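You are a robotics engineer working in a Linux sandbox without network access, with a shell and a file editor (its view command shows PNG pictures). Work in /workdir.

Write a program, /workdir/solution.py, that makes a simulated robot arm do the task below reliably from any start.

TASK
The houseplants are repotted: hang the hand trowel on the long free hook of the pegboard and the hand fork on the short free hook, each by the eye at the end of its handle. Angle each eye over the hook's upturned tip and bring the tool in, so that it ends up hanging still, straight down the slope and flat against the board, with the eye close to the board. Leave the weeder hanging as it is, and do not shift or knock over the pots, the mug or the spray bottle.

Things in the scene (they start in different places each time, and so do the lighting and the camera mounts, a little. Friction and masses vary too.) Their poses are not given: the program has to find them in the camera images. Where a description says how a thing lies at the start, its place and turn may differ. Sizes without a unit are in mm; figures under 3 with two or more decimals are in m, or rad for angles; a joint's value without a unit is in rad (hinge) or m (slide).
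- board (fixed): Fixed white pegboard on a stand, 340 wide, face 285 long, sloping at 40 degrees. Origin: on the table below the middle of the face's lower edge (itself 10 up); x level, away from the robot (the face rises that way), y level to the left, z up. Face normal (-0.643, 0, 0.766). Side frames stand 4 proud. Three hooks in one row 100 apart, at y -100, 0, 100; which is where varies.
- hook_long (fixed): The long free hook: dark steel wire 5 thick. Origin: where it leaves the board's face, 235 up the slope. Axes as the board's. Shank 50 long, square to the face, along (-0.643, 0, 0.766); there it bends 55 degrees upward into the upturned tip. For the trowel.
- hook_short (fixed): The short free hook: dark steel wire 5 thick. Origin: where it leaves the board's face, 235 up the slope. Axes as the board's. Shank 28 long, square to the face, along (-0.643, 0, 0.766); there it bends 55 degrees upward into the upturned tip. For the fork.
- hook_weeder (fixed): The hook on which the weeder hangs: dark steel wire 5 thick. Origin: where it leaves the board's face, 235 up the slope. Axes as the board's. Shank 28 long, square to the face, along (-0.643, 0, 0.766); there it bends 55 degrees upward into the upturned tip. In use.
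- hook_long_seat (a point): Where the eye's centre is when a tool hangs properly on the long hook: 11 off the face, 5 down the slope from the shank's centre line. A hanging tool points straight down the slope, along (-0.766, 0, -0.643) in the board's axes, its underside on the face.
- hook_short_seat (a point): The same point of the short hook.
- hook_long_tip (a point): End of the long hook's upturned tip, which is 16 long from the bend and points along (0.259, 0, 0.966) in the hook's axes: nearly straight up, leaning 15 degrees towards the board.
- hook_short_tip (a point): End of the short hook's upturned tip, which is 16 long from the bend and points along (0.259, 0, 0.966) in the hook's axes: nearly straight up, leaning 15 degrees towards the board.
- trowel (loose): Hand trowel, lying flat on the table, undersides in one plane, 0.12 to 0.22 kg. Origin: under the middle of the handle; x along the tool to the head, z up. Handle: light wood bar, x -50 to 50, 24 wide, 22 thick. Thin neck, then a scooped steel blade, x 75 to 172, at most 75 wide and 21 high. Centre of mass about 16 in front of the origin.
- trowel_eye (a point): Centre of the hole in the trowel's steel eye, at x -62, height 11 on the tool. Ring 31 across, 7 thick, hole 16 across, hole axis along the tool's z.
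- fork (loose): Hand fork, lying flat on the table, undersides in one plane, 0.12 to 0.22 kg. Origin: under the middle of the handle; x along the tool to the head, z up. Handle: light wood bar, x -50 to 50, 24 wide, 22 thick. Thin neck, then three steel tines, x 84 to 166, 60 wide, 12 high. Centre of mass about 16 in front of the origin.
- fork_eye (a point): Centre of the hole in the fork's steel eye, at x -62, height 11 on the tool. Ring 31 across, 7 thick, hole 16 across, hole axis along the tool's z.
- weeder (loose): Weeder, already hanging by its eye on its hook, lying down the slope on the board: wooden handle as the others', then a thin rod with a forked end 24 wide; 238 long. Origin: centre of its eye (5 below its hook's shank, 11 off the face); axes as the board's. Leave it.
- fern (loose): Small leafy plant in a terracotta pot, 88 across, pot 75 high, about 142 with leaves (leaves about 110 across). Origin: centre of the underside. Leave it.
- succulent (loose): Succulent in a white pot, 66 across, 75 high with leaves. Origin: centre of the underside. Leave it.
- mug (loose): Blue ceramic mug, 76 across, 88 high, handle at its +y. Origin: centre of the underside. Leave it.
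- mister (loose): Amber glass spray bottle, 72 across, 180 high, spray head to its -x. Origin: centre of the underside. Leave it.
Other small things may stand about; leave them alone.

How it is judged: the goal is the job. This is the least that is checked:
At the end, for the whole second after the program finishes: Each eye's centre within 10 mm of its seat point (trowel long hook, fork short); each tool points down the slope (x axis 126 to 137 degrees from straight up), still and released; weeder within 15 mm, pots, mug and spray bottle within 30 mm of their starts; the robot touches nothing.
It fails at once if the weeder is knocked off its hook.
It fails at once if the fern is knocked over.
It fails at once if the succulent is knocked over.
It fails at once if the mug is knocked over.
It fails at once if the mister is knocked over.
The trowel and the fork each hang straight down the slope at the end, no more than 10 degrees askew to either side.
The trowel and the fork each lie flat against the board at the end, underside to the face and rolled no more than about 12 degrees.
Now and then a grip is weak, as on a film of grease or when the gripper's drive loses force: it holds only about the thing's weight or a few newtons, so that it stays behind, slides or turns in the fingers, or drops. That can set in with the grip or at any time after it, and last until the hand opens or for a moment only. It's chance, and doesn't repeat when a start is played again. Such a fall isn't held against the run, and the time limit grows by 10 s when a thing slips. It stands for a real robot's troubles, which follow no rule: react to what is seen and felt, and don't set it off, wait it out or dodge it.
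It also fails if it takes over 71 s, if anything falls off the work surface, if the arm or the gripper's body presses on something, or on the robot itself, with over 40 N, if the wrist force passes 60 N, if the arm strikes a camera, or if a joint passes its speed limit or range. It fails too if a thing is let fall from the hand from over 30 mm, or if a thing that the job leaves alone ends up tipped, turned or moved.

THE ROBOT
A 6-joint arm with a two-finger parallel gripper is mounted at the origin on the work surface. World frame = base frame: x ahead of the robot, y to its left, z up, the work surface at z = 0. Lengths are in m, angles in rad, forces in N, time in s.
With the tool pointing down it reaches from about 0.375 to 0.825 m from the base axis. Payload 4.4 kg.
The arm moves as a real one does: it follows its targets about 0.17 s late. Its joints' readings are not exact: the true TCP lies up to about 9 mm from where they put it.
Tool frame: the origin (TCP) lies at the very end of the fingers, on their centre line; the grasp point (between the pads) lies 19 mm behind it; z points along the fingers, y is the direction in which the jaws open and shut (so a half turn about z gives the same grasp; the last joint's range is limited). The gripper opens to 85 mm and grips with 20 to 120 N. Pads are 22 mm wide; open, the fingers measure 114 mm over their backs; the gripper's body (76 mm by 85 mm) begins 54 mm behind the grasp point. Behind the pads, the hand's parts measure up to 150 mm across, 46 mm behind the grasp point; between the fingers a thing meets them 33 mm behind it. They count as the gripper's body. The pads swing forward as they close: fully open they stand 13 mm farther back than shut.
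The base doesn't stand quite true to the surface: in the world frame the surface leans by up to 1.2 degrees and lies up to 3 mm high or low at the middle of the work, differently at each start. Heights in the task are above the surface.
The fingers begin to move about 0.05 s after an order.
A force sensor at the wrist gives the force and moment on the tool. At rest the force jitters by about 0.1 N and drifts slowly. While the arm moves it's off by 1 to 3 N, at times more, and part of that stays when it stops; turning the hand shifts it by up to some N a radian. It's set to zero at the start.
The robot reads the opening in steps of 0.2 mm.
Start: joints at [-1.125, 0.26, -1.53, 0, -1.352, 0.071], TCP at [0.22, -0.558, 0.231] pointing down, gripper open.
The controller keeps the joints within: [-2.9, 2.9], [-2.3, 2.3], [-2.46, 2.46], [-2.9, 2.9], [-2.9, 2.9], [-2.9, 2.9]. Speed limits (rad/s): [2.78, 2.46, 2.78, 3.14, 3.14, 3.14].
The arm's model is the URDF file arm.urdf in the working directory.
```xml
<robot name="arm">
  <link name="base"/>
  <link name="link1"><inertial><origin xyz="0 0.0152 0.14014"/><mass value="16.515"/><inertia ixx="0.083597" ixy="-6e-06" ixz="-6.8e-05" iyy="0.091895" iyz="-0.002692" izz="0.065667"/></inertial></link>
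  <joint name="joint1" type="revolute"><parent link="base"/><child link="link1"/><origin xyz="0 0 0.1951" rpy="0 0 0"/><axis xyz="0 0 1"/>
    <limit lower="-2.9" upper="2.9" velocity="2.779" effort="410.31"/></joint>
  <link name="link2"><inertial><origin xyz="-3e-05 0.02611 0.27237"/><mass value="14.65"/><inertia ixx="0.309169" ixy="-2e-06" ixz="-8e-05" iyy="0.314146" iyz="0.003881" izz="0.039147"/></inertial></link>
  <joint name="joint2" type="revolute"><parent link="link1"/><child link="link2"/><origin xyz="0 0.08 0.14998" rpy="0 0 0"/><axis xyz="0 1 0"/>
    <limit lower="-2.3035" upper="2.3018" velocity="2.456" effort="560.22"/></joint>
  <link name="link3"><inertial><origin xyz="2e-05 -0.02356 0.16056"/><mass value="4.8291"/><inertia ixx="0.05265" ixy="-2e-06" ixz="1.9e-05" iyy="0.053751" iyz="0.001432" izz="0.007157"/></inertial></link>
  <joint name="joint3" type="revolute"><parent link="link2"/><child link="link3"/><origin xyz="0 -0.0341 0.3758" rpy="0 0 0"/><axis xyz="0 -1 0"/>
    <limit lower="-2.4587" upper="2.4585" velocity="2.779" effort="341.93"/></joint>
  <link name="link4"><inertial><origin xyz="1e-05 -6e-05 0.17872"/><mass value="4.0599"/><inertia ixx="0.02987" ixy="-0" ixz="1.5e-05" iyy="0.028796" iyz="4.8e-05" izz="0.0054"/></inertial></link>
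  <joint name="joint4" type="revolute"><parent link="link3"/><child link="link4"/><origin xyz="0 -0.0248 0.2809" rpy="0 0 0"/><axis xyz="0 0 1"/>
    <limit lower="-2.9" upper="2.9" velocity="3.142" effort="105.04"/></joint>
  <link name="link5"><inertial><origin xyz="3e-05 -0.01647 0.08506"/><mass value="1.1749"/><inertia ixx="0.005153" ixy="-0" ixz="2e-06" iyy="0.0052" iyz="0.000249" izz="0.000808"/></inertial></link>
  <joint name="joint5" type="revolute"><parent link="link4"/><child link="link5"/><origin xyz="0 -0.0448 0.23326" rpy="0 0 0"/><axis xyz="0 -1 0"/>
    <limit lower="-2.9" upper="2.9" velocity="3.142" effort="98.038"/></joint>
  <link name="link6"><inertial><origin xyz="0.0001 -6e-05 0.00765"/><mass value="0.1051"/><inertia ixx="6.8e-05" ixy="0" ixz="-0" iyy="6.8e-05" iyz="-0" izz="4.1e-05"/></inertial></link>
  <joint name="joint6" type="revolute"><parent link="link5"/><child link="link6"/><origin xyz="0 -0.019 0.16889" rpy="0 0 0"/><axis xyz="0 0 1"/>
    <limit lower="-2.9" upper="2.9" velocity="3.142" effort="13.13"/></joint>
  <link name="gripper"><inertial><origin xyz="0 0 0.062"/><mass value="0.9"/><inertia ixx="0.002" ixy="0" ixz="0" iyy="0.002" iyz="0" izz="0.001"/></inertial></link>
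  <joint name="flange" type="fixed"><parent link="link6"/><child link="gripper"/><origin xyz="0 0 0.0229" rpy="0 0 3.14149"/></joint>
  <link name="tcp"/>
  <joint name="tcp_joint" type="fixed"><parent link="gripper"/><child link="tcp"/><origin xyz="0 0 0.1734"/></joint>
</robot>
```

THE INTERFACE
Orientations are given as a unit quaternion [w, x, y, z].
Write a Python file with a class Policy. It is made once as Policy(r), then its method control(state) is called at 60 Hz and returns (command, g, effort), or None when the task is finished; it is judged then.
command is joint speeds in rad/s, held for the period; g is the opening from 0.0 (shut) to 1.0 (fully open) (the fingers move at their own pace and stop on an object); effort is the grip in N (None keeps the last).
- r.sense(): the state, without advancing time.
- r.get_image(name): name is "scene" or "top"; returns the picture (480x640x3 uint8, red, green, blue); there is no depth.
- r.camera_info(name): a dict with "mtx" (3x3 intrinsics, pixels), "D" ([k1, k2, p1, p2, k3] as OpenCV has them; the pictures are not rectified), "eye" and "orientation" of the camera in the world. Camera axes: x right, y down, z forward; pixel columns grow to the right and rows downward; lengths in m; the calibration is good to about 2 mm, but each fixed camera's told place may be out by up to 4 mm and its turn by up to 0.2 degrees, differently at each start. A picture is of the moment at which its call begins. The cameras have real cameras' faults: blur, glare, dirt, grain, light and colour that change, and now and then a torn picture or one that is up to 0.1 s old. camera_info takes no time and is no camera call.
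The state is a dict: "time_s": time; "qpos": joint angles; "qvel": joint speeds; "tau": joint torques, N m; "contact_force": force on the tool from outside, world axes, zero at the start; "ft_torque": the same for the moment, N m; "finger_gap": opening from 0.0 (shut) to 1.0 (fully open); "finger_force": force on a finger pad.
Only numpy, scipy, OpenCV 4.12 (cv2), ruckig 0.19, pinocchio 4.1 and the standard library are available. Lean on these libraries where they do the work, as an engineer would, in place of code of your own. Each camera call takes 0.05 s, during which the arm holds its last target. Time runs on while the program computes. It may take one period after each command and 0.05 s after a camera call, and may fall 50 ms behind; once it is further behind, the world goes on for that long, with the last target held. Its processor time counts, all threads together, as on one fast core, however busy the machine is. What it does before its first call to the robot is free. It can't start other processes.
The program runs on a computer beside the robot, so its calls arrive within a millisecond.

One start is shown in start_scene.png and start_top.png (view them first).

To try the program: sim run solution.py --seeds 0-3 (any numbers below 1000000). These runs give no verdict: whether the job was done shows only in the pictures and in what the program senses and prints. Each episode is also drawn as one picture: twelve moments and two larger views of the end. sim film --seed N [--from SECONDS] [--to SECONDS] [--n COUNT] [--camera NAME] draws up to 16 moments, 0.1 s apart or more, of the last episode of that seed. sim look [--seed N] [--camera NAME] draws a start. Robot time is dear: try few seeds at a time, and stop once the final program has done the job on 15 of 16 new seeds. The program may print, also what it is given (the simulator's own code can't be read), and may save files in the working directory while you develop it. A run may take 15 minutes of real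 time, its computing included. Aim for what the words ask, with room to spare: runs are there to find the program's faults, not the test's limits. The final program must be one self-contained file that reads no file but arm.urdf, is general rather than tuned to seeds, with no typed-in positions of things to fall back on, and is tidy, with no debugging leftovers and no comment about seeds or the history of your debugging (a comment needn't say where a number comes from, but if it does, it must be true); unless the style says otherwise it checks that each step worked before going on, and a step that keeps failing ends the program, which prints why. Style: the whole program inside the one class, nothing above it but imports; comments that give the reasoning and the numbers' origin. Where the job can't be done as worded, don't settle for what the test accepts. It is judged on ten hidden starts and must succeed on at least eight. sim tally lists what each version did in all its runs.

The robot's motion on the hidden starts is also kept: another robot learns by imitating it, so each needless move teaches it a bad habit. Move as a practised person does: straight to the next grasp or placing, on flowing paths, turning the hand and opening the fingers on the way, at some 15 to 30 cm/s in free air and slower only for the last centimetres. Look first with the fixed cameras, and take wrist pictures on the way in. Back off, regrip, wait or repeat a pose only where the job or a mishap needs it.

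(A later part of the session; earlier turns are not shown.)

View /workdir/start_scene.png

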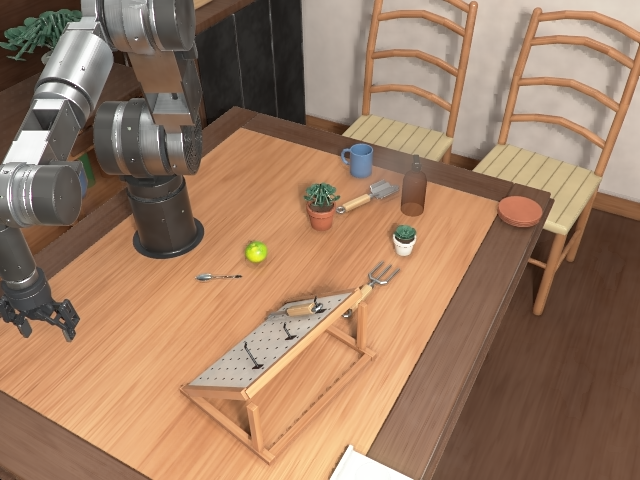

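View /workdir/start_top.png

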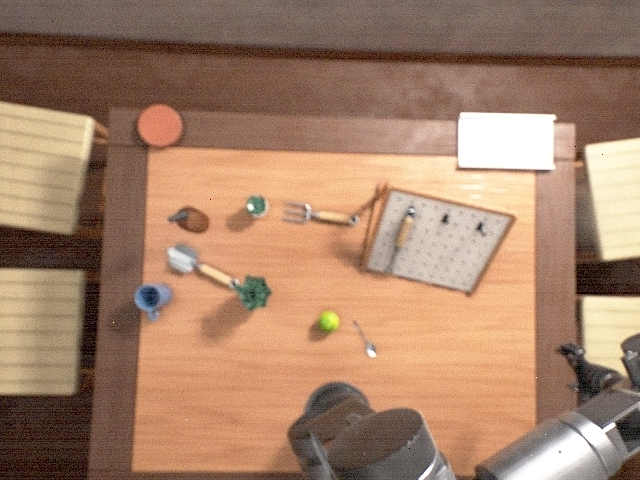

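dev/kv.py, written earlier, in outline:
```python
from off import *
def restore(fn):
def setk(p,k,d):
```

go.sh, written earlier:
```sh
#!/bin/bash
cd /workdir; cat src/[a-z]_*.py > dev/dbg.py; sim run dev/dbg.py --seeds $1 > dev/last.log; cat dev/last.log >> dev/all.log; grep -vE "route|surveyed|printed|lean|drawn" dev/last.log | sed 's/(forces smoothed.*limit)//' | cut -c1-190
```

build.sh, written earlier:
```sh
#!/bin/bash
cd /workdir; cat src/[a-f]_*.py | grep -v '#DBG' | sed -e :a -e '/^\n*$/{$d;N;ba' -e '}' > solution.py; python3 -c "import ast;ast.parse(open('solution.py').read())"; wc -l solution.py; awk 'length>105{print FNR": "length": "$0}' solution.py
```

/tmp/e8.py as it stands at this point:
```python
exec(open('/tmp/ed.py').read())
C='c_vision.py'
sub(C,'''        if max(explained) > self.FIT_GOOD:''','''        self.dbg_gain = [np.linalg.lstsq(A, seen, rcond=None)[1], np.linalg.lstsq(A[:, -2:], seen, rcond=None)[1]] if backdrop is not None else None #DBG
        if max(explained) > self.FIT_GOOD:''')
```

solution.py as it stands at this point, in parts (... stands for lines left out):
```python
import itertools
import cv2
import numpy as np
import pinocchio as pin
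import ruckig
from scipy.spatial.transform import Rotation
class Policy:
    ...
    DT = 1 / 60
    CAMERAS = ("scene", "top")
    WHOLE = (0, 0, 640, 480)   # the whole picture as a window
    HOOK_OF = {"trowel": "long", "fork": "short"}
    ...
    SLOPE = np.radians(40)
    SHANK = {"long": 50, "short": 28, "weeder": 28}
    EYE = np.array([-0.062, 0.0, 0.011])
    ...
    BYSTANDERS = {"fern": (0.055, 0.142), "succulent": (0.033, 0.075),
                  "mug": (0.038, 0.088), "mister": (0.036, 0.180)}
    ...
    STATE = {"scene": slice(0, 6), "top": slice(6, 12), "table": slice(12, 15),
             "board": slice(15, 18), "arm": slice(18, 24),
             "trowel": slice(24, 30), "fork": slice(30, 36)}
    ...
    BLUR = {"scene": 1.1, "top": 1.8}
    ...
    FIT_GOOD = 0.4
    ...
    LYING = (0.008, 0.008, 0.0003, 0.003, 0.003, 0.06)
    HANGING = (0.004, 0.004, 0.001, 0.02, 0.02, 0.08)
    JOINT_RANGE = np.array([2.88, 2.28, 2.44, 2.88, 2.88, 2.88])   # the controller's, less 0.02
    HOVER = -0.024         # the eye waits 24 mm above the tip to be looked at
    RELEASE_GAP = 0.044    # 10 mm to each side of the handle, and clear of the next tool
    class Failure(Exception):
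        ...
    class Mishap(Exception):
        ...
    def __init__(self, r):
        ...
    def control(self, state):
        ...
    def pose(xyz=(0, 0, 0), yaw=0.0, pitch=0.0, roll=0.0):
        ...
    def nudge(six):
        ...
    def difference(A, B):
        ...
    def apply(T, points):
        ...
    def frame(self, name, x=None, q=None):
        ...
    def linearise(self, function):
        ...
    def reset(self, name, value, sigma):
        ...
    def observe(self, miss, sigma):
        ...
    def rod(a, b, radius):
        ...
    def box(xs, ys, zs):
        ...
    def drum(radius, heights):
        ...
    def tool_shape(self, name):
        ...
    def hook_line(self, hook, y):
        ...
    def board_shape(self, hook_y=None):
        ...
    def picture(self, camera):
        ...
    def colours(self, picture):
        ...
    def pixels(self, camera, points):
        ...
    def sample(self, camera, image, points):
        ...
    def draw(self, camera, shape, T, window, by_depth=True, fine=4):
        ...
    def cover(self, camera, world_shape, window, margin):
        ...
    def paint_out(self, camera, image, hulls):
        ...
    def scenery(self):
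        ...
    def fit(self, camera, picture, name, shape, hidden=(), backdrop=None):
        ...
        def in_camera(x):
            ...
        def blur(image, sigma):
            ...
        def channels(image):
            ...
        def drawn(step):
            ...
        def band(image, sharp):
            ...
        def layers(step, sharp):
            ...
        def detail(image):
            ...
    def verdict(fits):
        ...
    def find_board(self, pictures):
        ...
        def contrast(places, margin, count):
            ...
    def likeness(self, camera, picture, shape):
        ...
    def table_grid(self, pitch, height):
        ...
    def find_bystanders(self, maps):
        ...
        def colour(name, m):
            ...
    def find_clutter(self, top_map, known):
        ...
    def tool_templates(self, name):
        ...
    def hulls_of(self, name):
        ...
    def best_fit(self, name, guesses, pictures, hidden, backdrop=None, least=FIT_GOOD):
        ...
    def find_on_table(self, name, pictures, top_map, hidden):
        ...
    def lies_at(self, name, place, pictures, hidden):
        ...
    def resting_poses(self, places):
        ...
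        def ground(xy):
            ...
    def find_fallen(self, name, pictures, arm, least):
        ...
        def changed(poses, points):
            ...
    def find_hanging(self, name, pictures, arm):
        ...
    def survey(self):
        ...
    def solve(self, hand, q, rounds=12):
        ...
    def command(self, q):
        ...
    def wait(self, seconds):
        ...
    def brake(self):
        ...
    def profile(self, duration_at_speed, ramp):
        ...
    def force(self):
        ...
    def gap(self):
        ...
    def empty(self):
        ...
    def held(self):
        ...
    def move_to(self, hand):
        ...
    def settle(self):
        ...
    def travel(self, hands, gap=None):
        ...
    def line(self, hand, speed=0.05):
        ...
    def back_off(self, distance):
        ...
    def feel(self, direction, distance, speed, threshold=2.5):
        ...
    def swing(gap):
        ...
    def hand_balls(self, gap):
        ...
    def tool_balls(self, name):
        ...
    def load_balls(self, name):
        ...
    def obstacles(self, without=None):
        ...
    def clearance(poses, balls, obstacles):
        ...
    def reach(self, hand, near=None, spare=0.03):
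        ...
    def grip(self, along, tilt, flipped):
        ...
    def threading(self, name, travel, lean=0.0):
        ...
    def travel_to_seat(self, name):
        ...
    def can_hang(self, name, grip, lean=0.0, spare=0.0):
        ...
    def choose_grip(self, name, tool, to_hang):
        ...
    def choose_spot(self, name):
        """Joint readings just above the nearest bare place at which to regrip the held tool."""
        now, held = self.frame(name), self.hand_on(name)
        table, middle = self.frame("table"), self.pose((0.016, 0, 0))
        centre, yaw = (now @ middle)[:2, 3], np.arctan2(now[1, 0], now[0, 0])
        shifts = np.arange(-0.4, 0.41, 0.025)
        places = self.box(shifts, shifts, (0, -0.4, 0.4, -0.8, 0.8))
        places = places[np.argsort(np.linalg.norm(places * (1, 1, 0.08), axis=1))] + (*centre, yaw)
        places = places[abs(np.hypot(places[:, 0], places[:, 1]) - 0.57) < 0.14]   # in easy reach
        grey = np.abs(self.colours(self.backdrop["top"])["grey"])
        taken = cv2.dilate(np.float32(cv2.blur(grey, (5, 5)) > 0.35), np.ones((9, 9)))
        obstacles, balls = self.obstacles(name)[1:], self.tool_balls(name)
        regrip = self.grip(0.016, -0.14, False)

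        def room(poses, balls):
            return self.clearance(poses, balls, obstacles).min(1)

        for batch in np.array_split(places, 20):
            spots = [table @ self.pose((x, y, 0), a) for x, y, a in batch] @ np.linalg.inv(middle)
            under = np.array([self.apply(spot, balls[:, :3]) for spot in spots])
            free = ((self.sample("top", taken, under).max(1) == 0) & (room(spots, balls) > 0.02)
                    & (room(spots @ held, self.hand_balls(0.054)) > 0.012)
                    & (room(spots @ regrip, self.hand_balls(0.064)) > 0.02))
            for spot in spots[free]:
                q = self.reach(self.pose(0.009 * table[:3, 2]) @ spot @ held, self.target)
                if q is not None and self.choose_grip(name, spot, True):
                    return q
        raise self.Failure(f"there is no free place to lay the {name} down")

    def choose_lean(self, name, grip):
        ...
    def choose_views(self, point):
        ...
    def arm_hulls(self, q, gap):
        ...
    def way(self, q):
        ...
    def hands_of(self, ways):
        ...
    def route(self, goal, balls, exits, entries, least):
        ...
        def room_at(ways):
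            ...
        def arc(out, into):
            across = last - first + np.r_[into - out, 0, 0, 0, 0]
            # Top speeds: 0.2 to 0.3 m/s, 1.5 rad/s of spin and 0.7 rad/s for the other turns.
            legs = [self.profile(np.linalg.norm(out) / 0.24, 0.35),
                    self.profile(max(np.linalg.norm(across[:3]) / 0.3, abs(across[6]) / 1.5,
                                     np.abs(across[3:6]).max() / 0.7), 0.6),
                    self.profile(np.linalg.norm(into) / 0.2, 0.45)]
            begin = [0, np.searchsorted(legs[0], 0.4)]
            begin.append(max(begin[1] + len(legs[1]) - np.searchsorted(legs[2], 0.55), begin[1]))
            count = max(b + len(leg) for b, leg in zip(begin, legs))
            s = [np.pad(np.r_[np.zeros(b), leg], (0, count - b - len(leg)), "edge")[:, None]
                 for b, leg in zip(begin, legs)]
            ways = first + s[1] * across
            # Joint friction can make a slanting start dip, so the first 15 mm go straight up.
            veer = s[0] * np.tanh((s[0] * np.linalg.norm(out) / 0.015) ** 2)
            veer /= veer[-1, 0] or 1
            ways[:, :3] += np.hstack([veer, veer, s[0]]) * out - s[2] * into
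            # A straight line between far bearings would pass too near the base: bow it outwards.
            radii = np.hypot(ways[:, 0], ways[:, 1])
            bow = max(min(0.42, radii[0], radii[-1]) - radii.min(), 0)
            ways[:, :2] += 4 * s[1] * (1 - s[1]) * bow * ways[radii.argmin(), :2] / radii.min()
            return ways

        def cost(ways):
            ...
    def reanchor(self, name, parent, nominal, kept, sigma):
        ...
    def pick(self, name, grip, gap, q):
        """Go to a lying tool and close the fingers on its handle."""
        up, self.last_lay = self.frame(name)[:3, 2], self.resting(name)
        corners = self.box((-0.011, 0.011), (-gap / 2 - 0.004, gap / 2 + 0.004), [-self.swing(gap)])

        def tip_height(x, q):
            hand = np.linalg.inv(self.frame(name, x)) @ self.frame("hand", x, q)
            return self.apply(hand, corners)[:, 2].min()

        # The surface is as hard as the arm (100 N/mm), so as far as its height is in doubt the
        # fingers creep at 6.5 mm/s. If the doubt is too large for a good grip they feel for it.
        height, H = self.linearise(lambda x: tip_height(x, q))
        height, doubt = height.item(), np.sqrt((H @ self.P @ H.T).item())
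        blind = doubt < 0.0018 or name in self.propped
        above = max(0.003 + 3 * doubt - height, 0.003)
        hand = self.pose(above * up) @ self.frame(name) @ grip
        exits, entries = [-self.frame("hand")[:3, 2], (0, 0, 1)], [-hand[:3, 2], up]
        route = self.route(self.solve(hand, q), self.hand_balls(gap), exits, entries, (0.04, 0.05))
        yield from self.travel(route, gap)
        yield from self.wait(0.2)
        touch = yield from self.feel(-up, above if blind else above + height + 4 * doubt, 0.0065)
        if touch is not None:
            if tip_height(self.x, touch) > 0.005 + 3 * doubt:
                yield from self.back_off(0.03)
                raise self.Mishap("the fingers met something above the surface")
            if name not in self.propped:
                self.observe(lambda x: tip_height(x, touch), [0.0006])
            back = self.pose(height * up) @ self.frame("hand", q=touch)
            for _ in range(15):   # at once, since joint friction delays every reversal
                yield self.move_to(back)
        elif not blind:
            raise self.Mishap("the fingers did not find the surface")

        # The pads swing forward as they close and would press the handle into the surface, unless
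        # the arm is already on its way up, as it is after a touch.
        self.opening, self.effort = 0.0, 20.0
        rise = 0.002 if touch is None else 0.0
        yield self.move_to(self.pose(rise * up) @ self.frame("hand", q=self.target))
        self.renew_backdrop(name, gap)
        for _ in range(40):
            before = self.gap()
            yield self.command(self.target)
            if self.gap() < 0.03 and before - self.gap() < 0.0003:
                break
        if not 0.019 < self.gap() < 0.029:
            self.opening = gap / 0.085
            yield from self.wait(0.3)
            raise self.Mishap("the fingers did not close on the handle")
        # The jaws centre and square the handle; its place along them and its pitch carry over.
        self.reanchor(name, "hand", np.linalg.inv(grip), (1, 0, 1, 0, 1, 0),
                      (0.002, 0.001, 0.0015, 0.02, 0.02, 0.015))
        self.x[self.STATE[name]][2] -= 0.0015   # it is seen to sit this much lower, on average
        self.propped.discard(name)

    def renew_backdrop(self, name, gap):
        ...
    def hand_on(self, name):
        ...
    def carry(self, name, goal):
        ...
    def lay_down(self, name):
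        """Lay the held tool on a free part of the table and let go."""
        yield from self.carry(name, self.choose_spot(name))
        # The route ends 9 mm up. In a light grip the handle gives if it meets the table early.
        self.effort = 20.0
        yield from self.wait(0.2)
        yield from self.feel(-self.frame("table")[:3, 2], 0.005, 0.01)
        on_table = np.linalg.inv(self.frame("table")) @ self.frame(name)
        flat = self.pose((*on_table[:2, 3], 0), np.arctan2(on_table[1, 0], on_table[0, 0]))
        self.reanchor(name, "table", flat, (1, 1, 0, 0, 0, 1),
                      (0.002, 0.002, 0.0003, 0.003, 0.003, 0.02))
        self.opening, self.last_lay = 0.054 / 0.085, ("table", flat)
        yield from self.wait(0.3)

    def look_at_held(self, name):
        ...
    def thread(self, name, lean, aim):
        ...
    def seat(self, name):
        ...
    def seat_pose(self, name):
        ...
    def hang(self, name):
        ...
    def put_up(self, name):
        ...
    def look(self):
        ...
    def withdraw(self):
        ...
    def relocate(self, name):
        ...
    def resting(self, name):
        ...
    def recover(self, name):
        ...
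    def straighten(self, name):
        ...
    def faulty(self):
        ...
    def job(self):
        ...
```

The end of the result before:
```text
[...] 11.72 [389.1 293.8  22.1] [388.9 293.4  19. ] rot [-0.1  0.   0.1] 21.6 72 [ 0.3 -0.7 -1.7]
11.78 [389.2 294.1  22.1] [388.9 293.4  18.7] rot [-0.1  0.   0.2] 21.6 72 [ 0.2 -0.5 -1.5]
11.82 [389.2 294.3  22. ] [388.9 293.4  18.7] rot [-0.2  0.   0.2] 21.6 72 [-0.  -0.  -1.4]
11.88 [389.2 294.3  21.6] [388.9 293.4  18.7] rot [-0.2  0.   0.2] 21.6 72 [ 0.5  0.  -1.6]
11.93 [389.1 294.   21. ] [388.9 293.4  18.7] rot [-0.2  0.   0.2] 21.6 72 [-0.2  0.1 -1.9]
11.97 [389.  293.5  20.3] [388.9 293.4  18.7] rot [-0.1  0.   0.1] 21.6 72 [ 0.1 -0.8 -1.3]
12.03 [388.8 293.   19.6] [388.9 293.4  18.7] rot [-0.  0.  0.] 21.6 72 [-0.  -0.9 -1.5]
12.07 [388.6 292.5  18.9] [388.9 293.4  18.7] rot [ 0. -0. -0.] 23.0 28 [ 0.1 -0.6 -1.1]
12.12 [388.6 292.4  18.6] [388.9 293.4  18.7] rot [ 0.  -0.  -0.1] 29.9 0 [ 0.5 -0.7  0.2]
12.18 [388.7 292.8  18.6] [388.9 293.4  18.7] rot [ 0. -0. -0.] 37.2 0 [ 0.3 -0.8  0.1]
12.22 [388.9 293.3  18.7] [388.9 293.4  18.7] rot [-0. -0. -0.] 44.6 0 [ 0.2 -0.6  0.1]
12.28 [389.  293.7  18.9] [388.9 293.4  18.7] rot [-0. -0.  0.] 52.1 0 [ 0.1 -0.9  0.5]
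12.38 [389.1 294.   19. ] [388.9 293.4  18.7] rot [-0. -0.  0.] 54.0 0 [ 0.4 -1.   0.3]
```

```bash
cd /workdir; export OMP_NUM_THREADS=1; cat > dev/ov.py <<'EOF'
from kv import *
import glob,os
fs=sorted(glob.glob('data/run_*.pkl'),key=os.path.getmtime)[-int(sys.argv[1]):]
for fn in fs:
    d,p=restore(fn);p.x=d['x'];L=d['L'];Ti=np.linalg.inv(p.frame('table'))
    z=np.array([[1000*(Ti@p.frame('hand',q=l[k]))[2,3] for k in('qpos','target')] for l in L]);t=np.array([l['time_s'] for l in L]);o=[];i=0
    while i<len(L)-30:
        # end of a descent: target low and just stopped
        if z[i,1]<45 and abs(z[i+8,1]-z[i,1])<.15 and z[i-25,1]-z[i,1]>6 and i>30:
            u=z[i:i+35,0].min()-z[i,1];o.append('t%.1f gap%.0f tz%.0f under%.1f'%(t[i],85*L[i]['finger_gap'],z[i,1],u));i+=60
        i+=1
    print(fn[9:14],' | '.join(o))
EOF
python3 dev/ov.py 14
```

```text
43193 t5.6 gap64 tz10 under-1.2 | t19.2 gap64 tz6 under-0.2
41518 t6.4 gap64 tz6 under-0.4 | t19.4 gap64 tz9 under-1.0
45041 t5.9 gap54 tz16 under0.7 | t11.5 gap22 tz17 under-0.9 | t15.1 gap64 tz6 under-2.4 | t28.1 gap64 tz7 under-0.4
43420 t5.3 gap64 tz14 under0.4 | t19.1 gap64 tz10 under0.6
43643 t6.6 gap64 tz11 under-0.5 | t11.4 gap22 tz15 under-2.0 | t16.0 gap64 tz9 under-7.1 | t29.2 gap64 tz8 under-0.9
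41863 t6.5 gap64 tz15 under0.0 | t17.3 gap64 tz9 under-1.0 | t27.3 gap64 tz13 under-1.0 | t38.0 gap64 tz9 under-0.4
44365 t6.3 gap64 tz16 under-1.0 | t21.2 gap64 tz8 under-1.5
41484 t5.5 gap64 tz15 under-0.5 | t11.5 gap64 tz11 under-1.2 | t20.9 gap64 tz11 under-1.1 | t33.3 gap64 tz7 under0.0
44039 t6.0 gap64 tz9 under0.4 | t20.3 gap54 tz8 under0.6
40997 t5.4 gap64 tz6 under0.9 | t19.3 gap64 tz11 under-1.9
43377 t6.6 gap64 tz18 under-0.0 | t11.0 gap22 tz24 under-3.5 | t15.2 gap64 tz10 under-1.0 | t26.9 gap64 tz9 under-1.9
44761 t6.2 gap64 tz9 under-0.1 | t12.0 gap64 tz7 under-2.5 | t24.5 gap64 tz9 under-0.5
47188 t5.2 gap64 tz11 under-0.4 | t20.0 gap64 tz9 under0.5
45813 t5.4 gap64 tz10 under-0.1 | t20.5 gap64 tz13 under-4.2 | t22.9 gap22 tz21 under-5.6 | t27.3 gap64 tz7 under-1.7
```

```bash
cd /workdir; export OMP_NUM_THREADS=1 OPENBLAS_NUM_THREADS=1; cat > /tmp/e11.py <<'EOF'
exec(open('/tmp/ed.py').read())
E,F='e_plan.py','f_job.py'
sub(E,"/ 0.24, 0.35)","/ 0.24, 0.5)")
sub(E,"/ 0.2, 0.45)","/ 0.2, 0.6)")
sub(E,'''            begin.append(max(begin[1] + len(legs[1]) - np.searchsorted(legs[2], 0.55), begin[1]))
''','''            # The way in waits for the way out to end: a quick up and down makes the arm overshoot.
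            begin.append(max(begin[1] + len(legs[1]) - np.searchsorted(legs[2], 0.55), len(legs[0])))
''')
sub(E,"self.pose(0.009 * table[:3, 2])","self.pose(0.018 * table[:3, 2])")
sub(E,"Joint readings just above the nearest bare place at which to regrip the held tool.","Joint readings 18 mm above the nearest bare place at which to regrip the held tool.")
sub(F,'''        # The route ends 9 mm up. In a light grip the handle gives if it meets the table early.
        self.effort = 20.0
        yield from self.wait(0.2)
        yield from self.feel(-self.frame("table")[:3, 2], 0.005, 0.01)
''','''        # The arm can overshoot a route's end by 10 mm and the table does not give. So the route
        # ends 18 mm up, and the tool is lowered slowly and let go 6 mm above the table.
        yield from self.feel(-self.frame("table")[:3, 2], 0.012, 0.012, 5.0)
''')
sub(F,"above = max(0.003 + 3 * doubt - height, 0.003)","above = max(0.003 + 3 * doubt - height, 0.004)")
EOF
python3 /tmp/e11.py; dev/build.sh;  awk 'length>100{print FNR": "$0}' solution.py; python3 dev/plan2.py "range(64)" | grep -oE "viol[0-9]+|NOFETCH|LIM|there.*" | sort | uniq -c | sort -k2.5n | tr '\n' ' '; dev/go.sh 100,14; python3 dev/ov.py 2
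```

```text
1580 solution.py
1188:             begin.append(max(begin[1] + len(legs[1]) - np.searchsorted(legs[2], 0.55), len(legs[0])))
      1 LIM       1 viol10       1 viol12       1 viol15       1 viol16       1 viol17       1 viol19       1 viol21       1 viol23       1 viol26       1 viol31       1 viol35       2 viol6       2 viol8       4 viol5       4 viol9       7 viol3      11 viol4      14 viol2      53 viol1     166 viol0 seed 100: ran (41.5 s, 2.67 s of it while the program computed)
  peaks : {'wrist_N': 19.77, 'joint_speed': 0.44}
    data/run_45813.pkl
    0.0 trowel grip [0.016 0.    0.004] 0.0 (0.064, array([ 0.265,  0.56 , -1.632,  0.002, -0.97 , -0.674]))
    8.7 touch -0.0028 [ 0.001  0.011 -0.002]
    9.3 gap 0.0235 20.4708 [1.365 0.822 3.411]
    12.3 look [0.812 0.627] [-2.749  1.529 -2.412] inhand [ -0.311  -0.014  -1.349 -16.005  -9.597  -2.08 ] arm [-3.471 -7.911  6.002 -0.057  0.263  0.144]
    12.3 wide look 0.6031 [-4.599  1.285 -1.859]
    16.2 waited 0.0833
    17.2 tug [ 7.326  2.204 15.497]
    The trowel is on its hook at 17.2 s.
    17.5 fork fetch grip [0.035 0.    0.01 ] -0.5299 (0.064, array([ 0.382,  0.173, -2.191,  0.82 , -0.535,  1.703]))
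    22.4 gap 0.0233 21.666 [ 1.472 -0.174 -0.981]
    25.3 fork grip [0.016 0.    0.004] 0.0 (0.064, array([ 0.709,  0.312, -1.977,  0.007, -0.876, -0.451]))
    29.9 gap 0.0235 20.2267 [ 0.135  0.692 10.873]
    33.8 look [0.854 0.785] [ 1.07  -0.065  0.63 ] inhand [ 2.723 -0.146 -3.611 -2.216 -9.534 -4.522] arm [-3.546 -7.904  6.359  0.149  0.872  0.483]
    37.1 waited 0.0
    38.2 tug [ 9.115 -0.115 16.586]
    The fork is on its hook at 38.2 s.
    39.9 hanging trowel [-0.137  0.611 -0.774] -0.4551 [0.72, 0.46]
    39.9 hanging fork [ 2.543 -0.337 -1.203] -0.3744 [0.86, 0.61]
    Both tools are seen to hang well at 39.9 s.
seed 14: ran (44.94 s, 3.32 s of it while the program computed)
  peaks : {'wrist_N': 23.51, 'joint_speed': 0.47}
    data/run_43643.pkl
    0.0 trowel fetch grip [0.016 0.    0.004] 0.0 (0.064, array([ 0.832,  0.616, -1.553, -0.01 , -0.977, -0.01 ]))
    9.8 touch -0.003 [ 0.001 -0.009 -0.003]
    10.4 gap 0.0235 19.7344 [0.205 1.254 0.658]
    13.6 trowel grip [0.017 0.    0.006] 0.1392 (0.064, array([ 0.863,  0.523, -1.714, -0.092, -0.789, -2.667]))
    18.5 gap 0.0233 20.7316 [ 0.125 -0.066  9.674]
    22.8 look [0.746 0.556] [10.627 -2.593  3.214] inhand [  5.094  -0.193  -4.346   7.077 -19.199  -9.775] arm [ 0.079 -7.435  1.956  1.024 -3.16   0.714]
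    22.8 wide look 0.5675 [4.059 0.229 4.381]
    27.2 waited 0.1833
    28.5 tug [10.311 -0.032 16.537]
    The trowel is on its hook at 28.5 s.
    28.7 fork grip [0.016 0.    0.004] 0.0 (0.064, array([ 0.16 ,  0.624, -1.539, -0.009, -0.976,  1.201]))
    32.7 gap 0.0235 20.0543 [ 0.476 -0.177  5.292]
    37.0 look [0.835 0.54 ] [-6.845  3.914  2.729] inhand [ -2.564   0.775   0.207 -11.699  21.387 -11.34 ] arm [-0.475 -6.779  5.315  4.323 -1.449  1.699]
    37.0 wide look 0.5555 [ 2.964 -2.571 -7.694]
    40.8 waited 0.0667
    41.4 tug [ 0.45  -1.049 15.604]
    The fork is on its hook at 41.4 s.
    43.3 hanging trowel [-2.751 -6.257 -1.576] 2.2729 [0.83, 0.55]
    43.3 hanging fork [-1.059 -6.316 -1.291] -1.8731 [0.84, 0.41]
    Both tools are seen to hang well at 43.3 s.
2 run
45813 t5.4 gap64 tz12 under0.2 | t20.9 gap64 tz14 under-1.7 | t28.5 gap64 tz9 under-0.8
43643 t6.5 gap64 tz11 under-0.2 | t17.0 gap64 tz10 under-3.2 | t31.2 gap64 tz9 under-0.5
```

```bash
cd /workdir; export OMP_NUM_THREADS=1; python3 - <<'EOF'
import sys;sys.path.insert(0,'dev')
from kv import *
d,p=restore('data/run_43643.pkl');rows=[]
for k in d['kept'][:2]:
    pics=setk(p,k,d);n=k['name'];hid=p.arm_hulls(k['q'],.024);eye=lambda:1000*p.apply(np.linalg.inv(p.frame('face'))@p.frame(n),p.EYE);e0=eye()
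    for c in p.CAMERAS: print(n,c,p.fit(c,pics[c],n,p.shapes[n],hid,p.backdrop[c]),eye()-e0)
    c=p.apply(p.frame(n),(-.02,0,0));rows.append(show(p,pics,c))
rows.append(show(p,p.backdrop,c,arm=False))
cv2.imwrite('pics/z.png',np.vstack(rows))
EOF
```

View /workdir/pics/z.png

```text
trowel scene (np.float64(0.6620222375476419), np.float32(0.6206771)) [ 7.954 -1.286  3.602]
trowel top (np.float64(0.7469821945982121), np.float32(0.4760986)) [10.883 -2.647  3.223]
fork scene (np.float64(0.48770429978639473), np.float32(0.45941567)) [1.347 1.259 1.926]
fork top (np.float64(0.8049094419198763), np.float32(0.6734546)) [-4.055  2.877  2.341]
```

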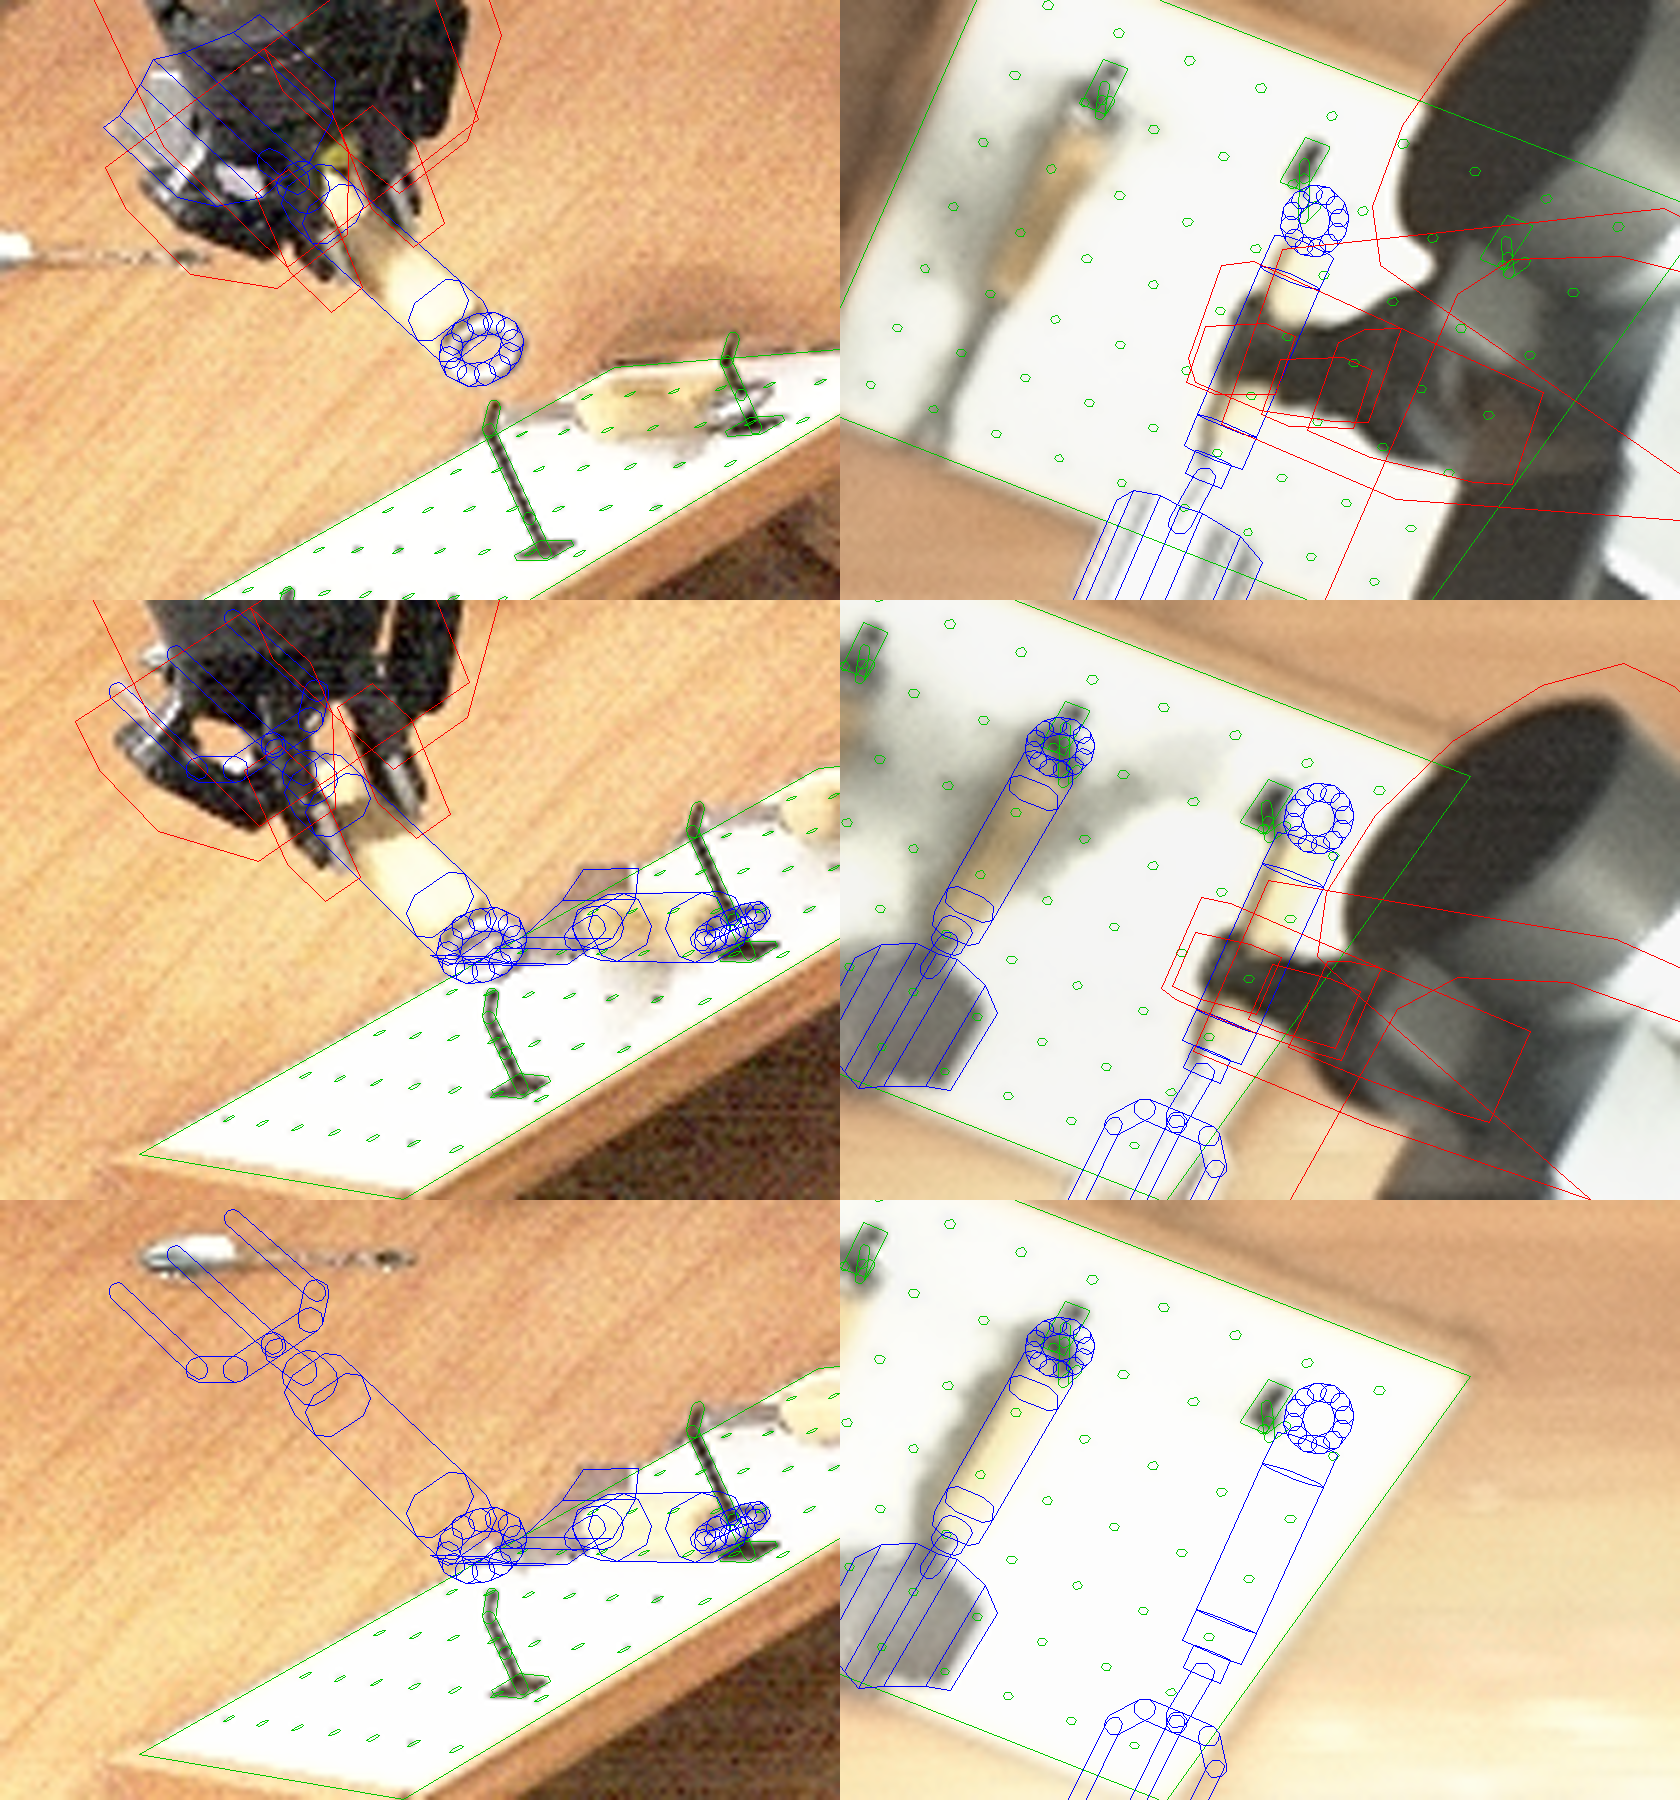

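```bash
cd /workdir; cat > /tmp/e12.py <<'EOF'
exec(open('/tmp/ed.py').read())
sub('e_plan.py','''            begin.append(max(begin[1] + len(legs[1]) - np.searchsorted(legs[2], 0.55), len(legs[0])))
''','''            overlap = np.searchsorted(legs[2], 0.55)
            begin.append(max(begin[1] + len(legs[1]) - overlap, len(legs[0])))
''')
EOF
python3 /tmp/e12.py; dev/build.sh; python3 -m pyflakes solution.py; md5sum solution.py; sim run solution.py --seeds 104-107 | tee -a dev/final.log | sed 's/(forces smoothed.*limit)//'
```

```bash
cd /workdir; sim run solution.py --seeds 108-111 | tee -a dev/final.log | sed 's/(forces smoothed.*limit)//'
```

```text
1581 solution.py
5cb779bb6a442e0f7db83936067bf692  solution.py
seed 104: ran (35.03 s, 2.42 s of it while the program computed)
  peaks : {'wrist_N': 27.22, 'joint_speed': 0.38}
  printed:
    The trowel is on its hook at 17.4 s.
    The fork is on its hook at 31.8 s.
    Both tools are seen to hang well at 33.5 s.
seed 105: ran (34.58 s, 2.27 s of it while the program computed)
  peaks : {'wrist_N': 10.75, 'joint_speed': 0.49}
  printed:
    The trowel is on its hook at 16.8 s.
    The fork is on its hook at 31.4 s.
    Both tools are seen to hang well at 33.1 s.
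seed 106: ran (34.98 s, 2.57 s of it while the program computed)
  peaks : {'wrist_N': 32.51, 'joint_speed': 0.47}
  printed:
    The trowel is on its hook at 18.0 s.
    The fork is on its hook at 31.8 s.
    Both tools are seen to hang well at 33.5 s.
seed 107: ran (33.97 s, 2.18 s of it while the program computed)
  peaks : {'wrist_N': 26.01, 'joint_speed': 0.52}
  printed:
    The trowel is on its hook at 18.5 s.
    The fork is on its hook at 30.6 s.
    Both tools are seen to hang well at 32.4 s.
seed 104 drawn, picture: /workdir/pics/film_125_104.png
seed 105 drawn, picture: /workdir/pics/film_125_105.png
seed 106 drawn, picture: /workdir/pics/film_125_106.png
seed 107 drawn, picture: /workdir/pics/film_125_107.png
4 run
```

```text
seed 108: ran (33.67 s, 2.36 s of it while the program computed)
  peaks : {'wrist_N': 10.37, 'joint_speed': 0.43}
  printed:
    The trowel is on its hook at 18.5 s.
    The fork is on its hook at 30.3 s.
    Both tools are seen to hang well at 32.2 s.
seed 109: ran (39.78 s, 2.7 s of it while the program computed)
  peaks : {'wrist_N': 11.85, 'joint_speed': 0.51}
  printed:
    The trowel is on its hook at 15.8 s.
    The fork is on its hook at 36.6 s.
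    Both tools are seen to hang well at 38.3 s.
seed 110: ran (34.86 s, 2.58 s of it while the program computed)
  peaks : {'wrist_N': 26.56, 'joint_speed': 0.47}
  printed:
    The trowel is on its hook at 17.7 s.
    The fork is on its hook at 31.6 s.
    Both tools are seen to hang well at 33.3 s.
seed 111: ran (41.85 s, 2.47 s of it while the program computed)
  peaks : {'wrist_N': 23.33, 'joint_speed': 0.47}
  printed:
    The trowel is on its hook at 26.4 s.
    The fork is on its hook at 38.7 s.
    Both tools are seen to hang well at 40.3 s.
seed 108 drawn, picture: /workdir/pics/film_129_108.png
seed 109 drawn, picture: /workdir/pics/film_129_109.png
seed 110 drawn, picture: /workdir/pics/film_129_110.png
seed 111 drawn, picture: /workdir/pics/film_129_111.png
4 run
```

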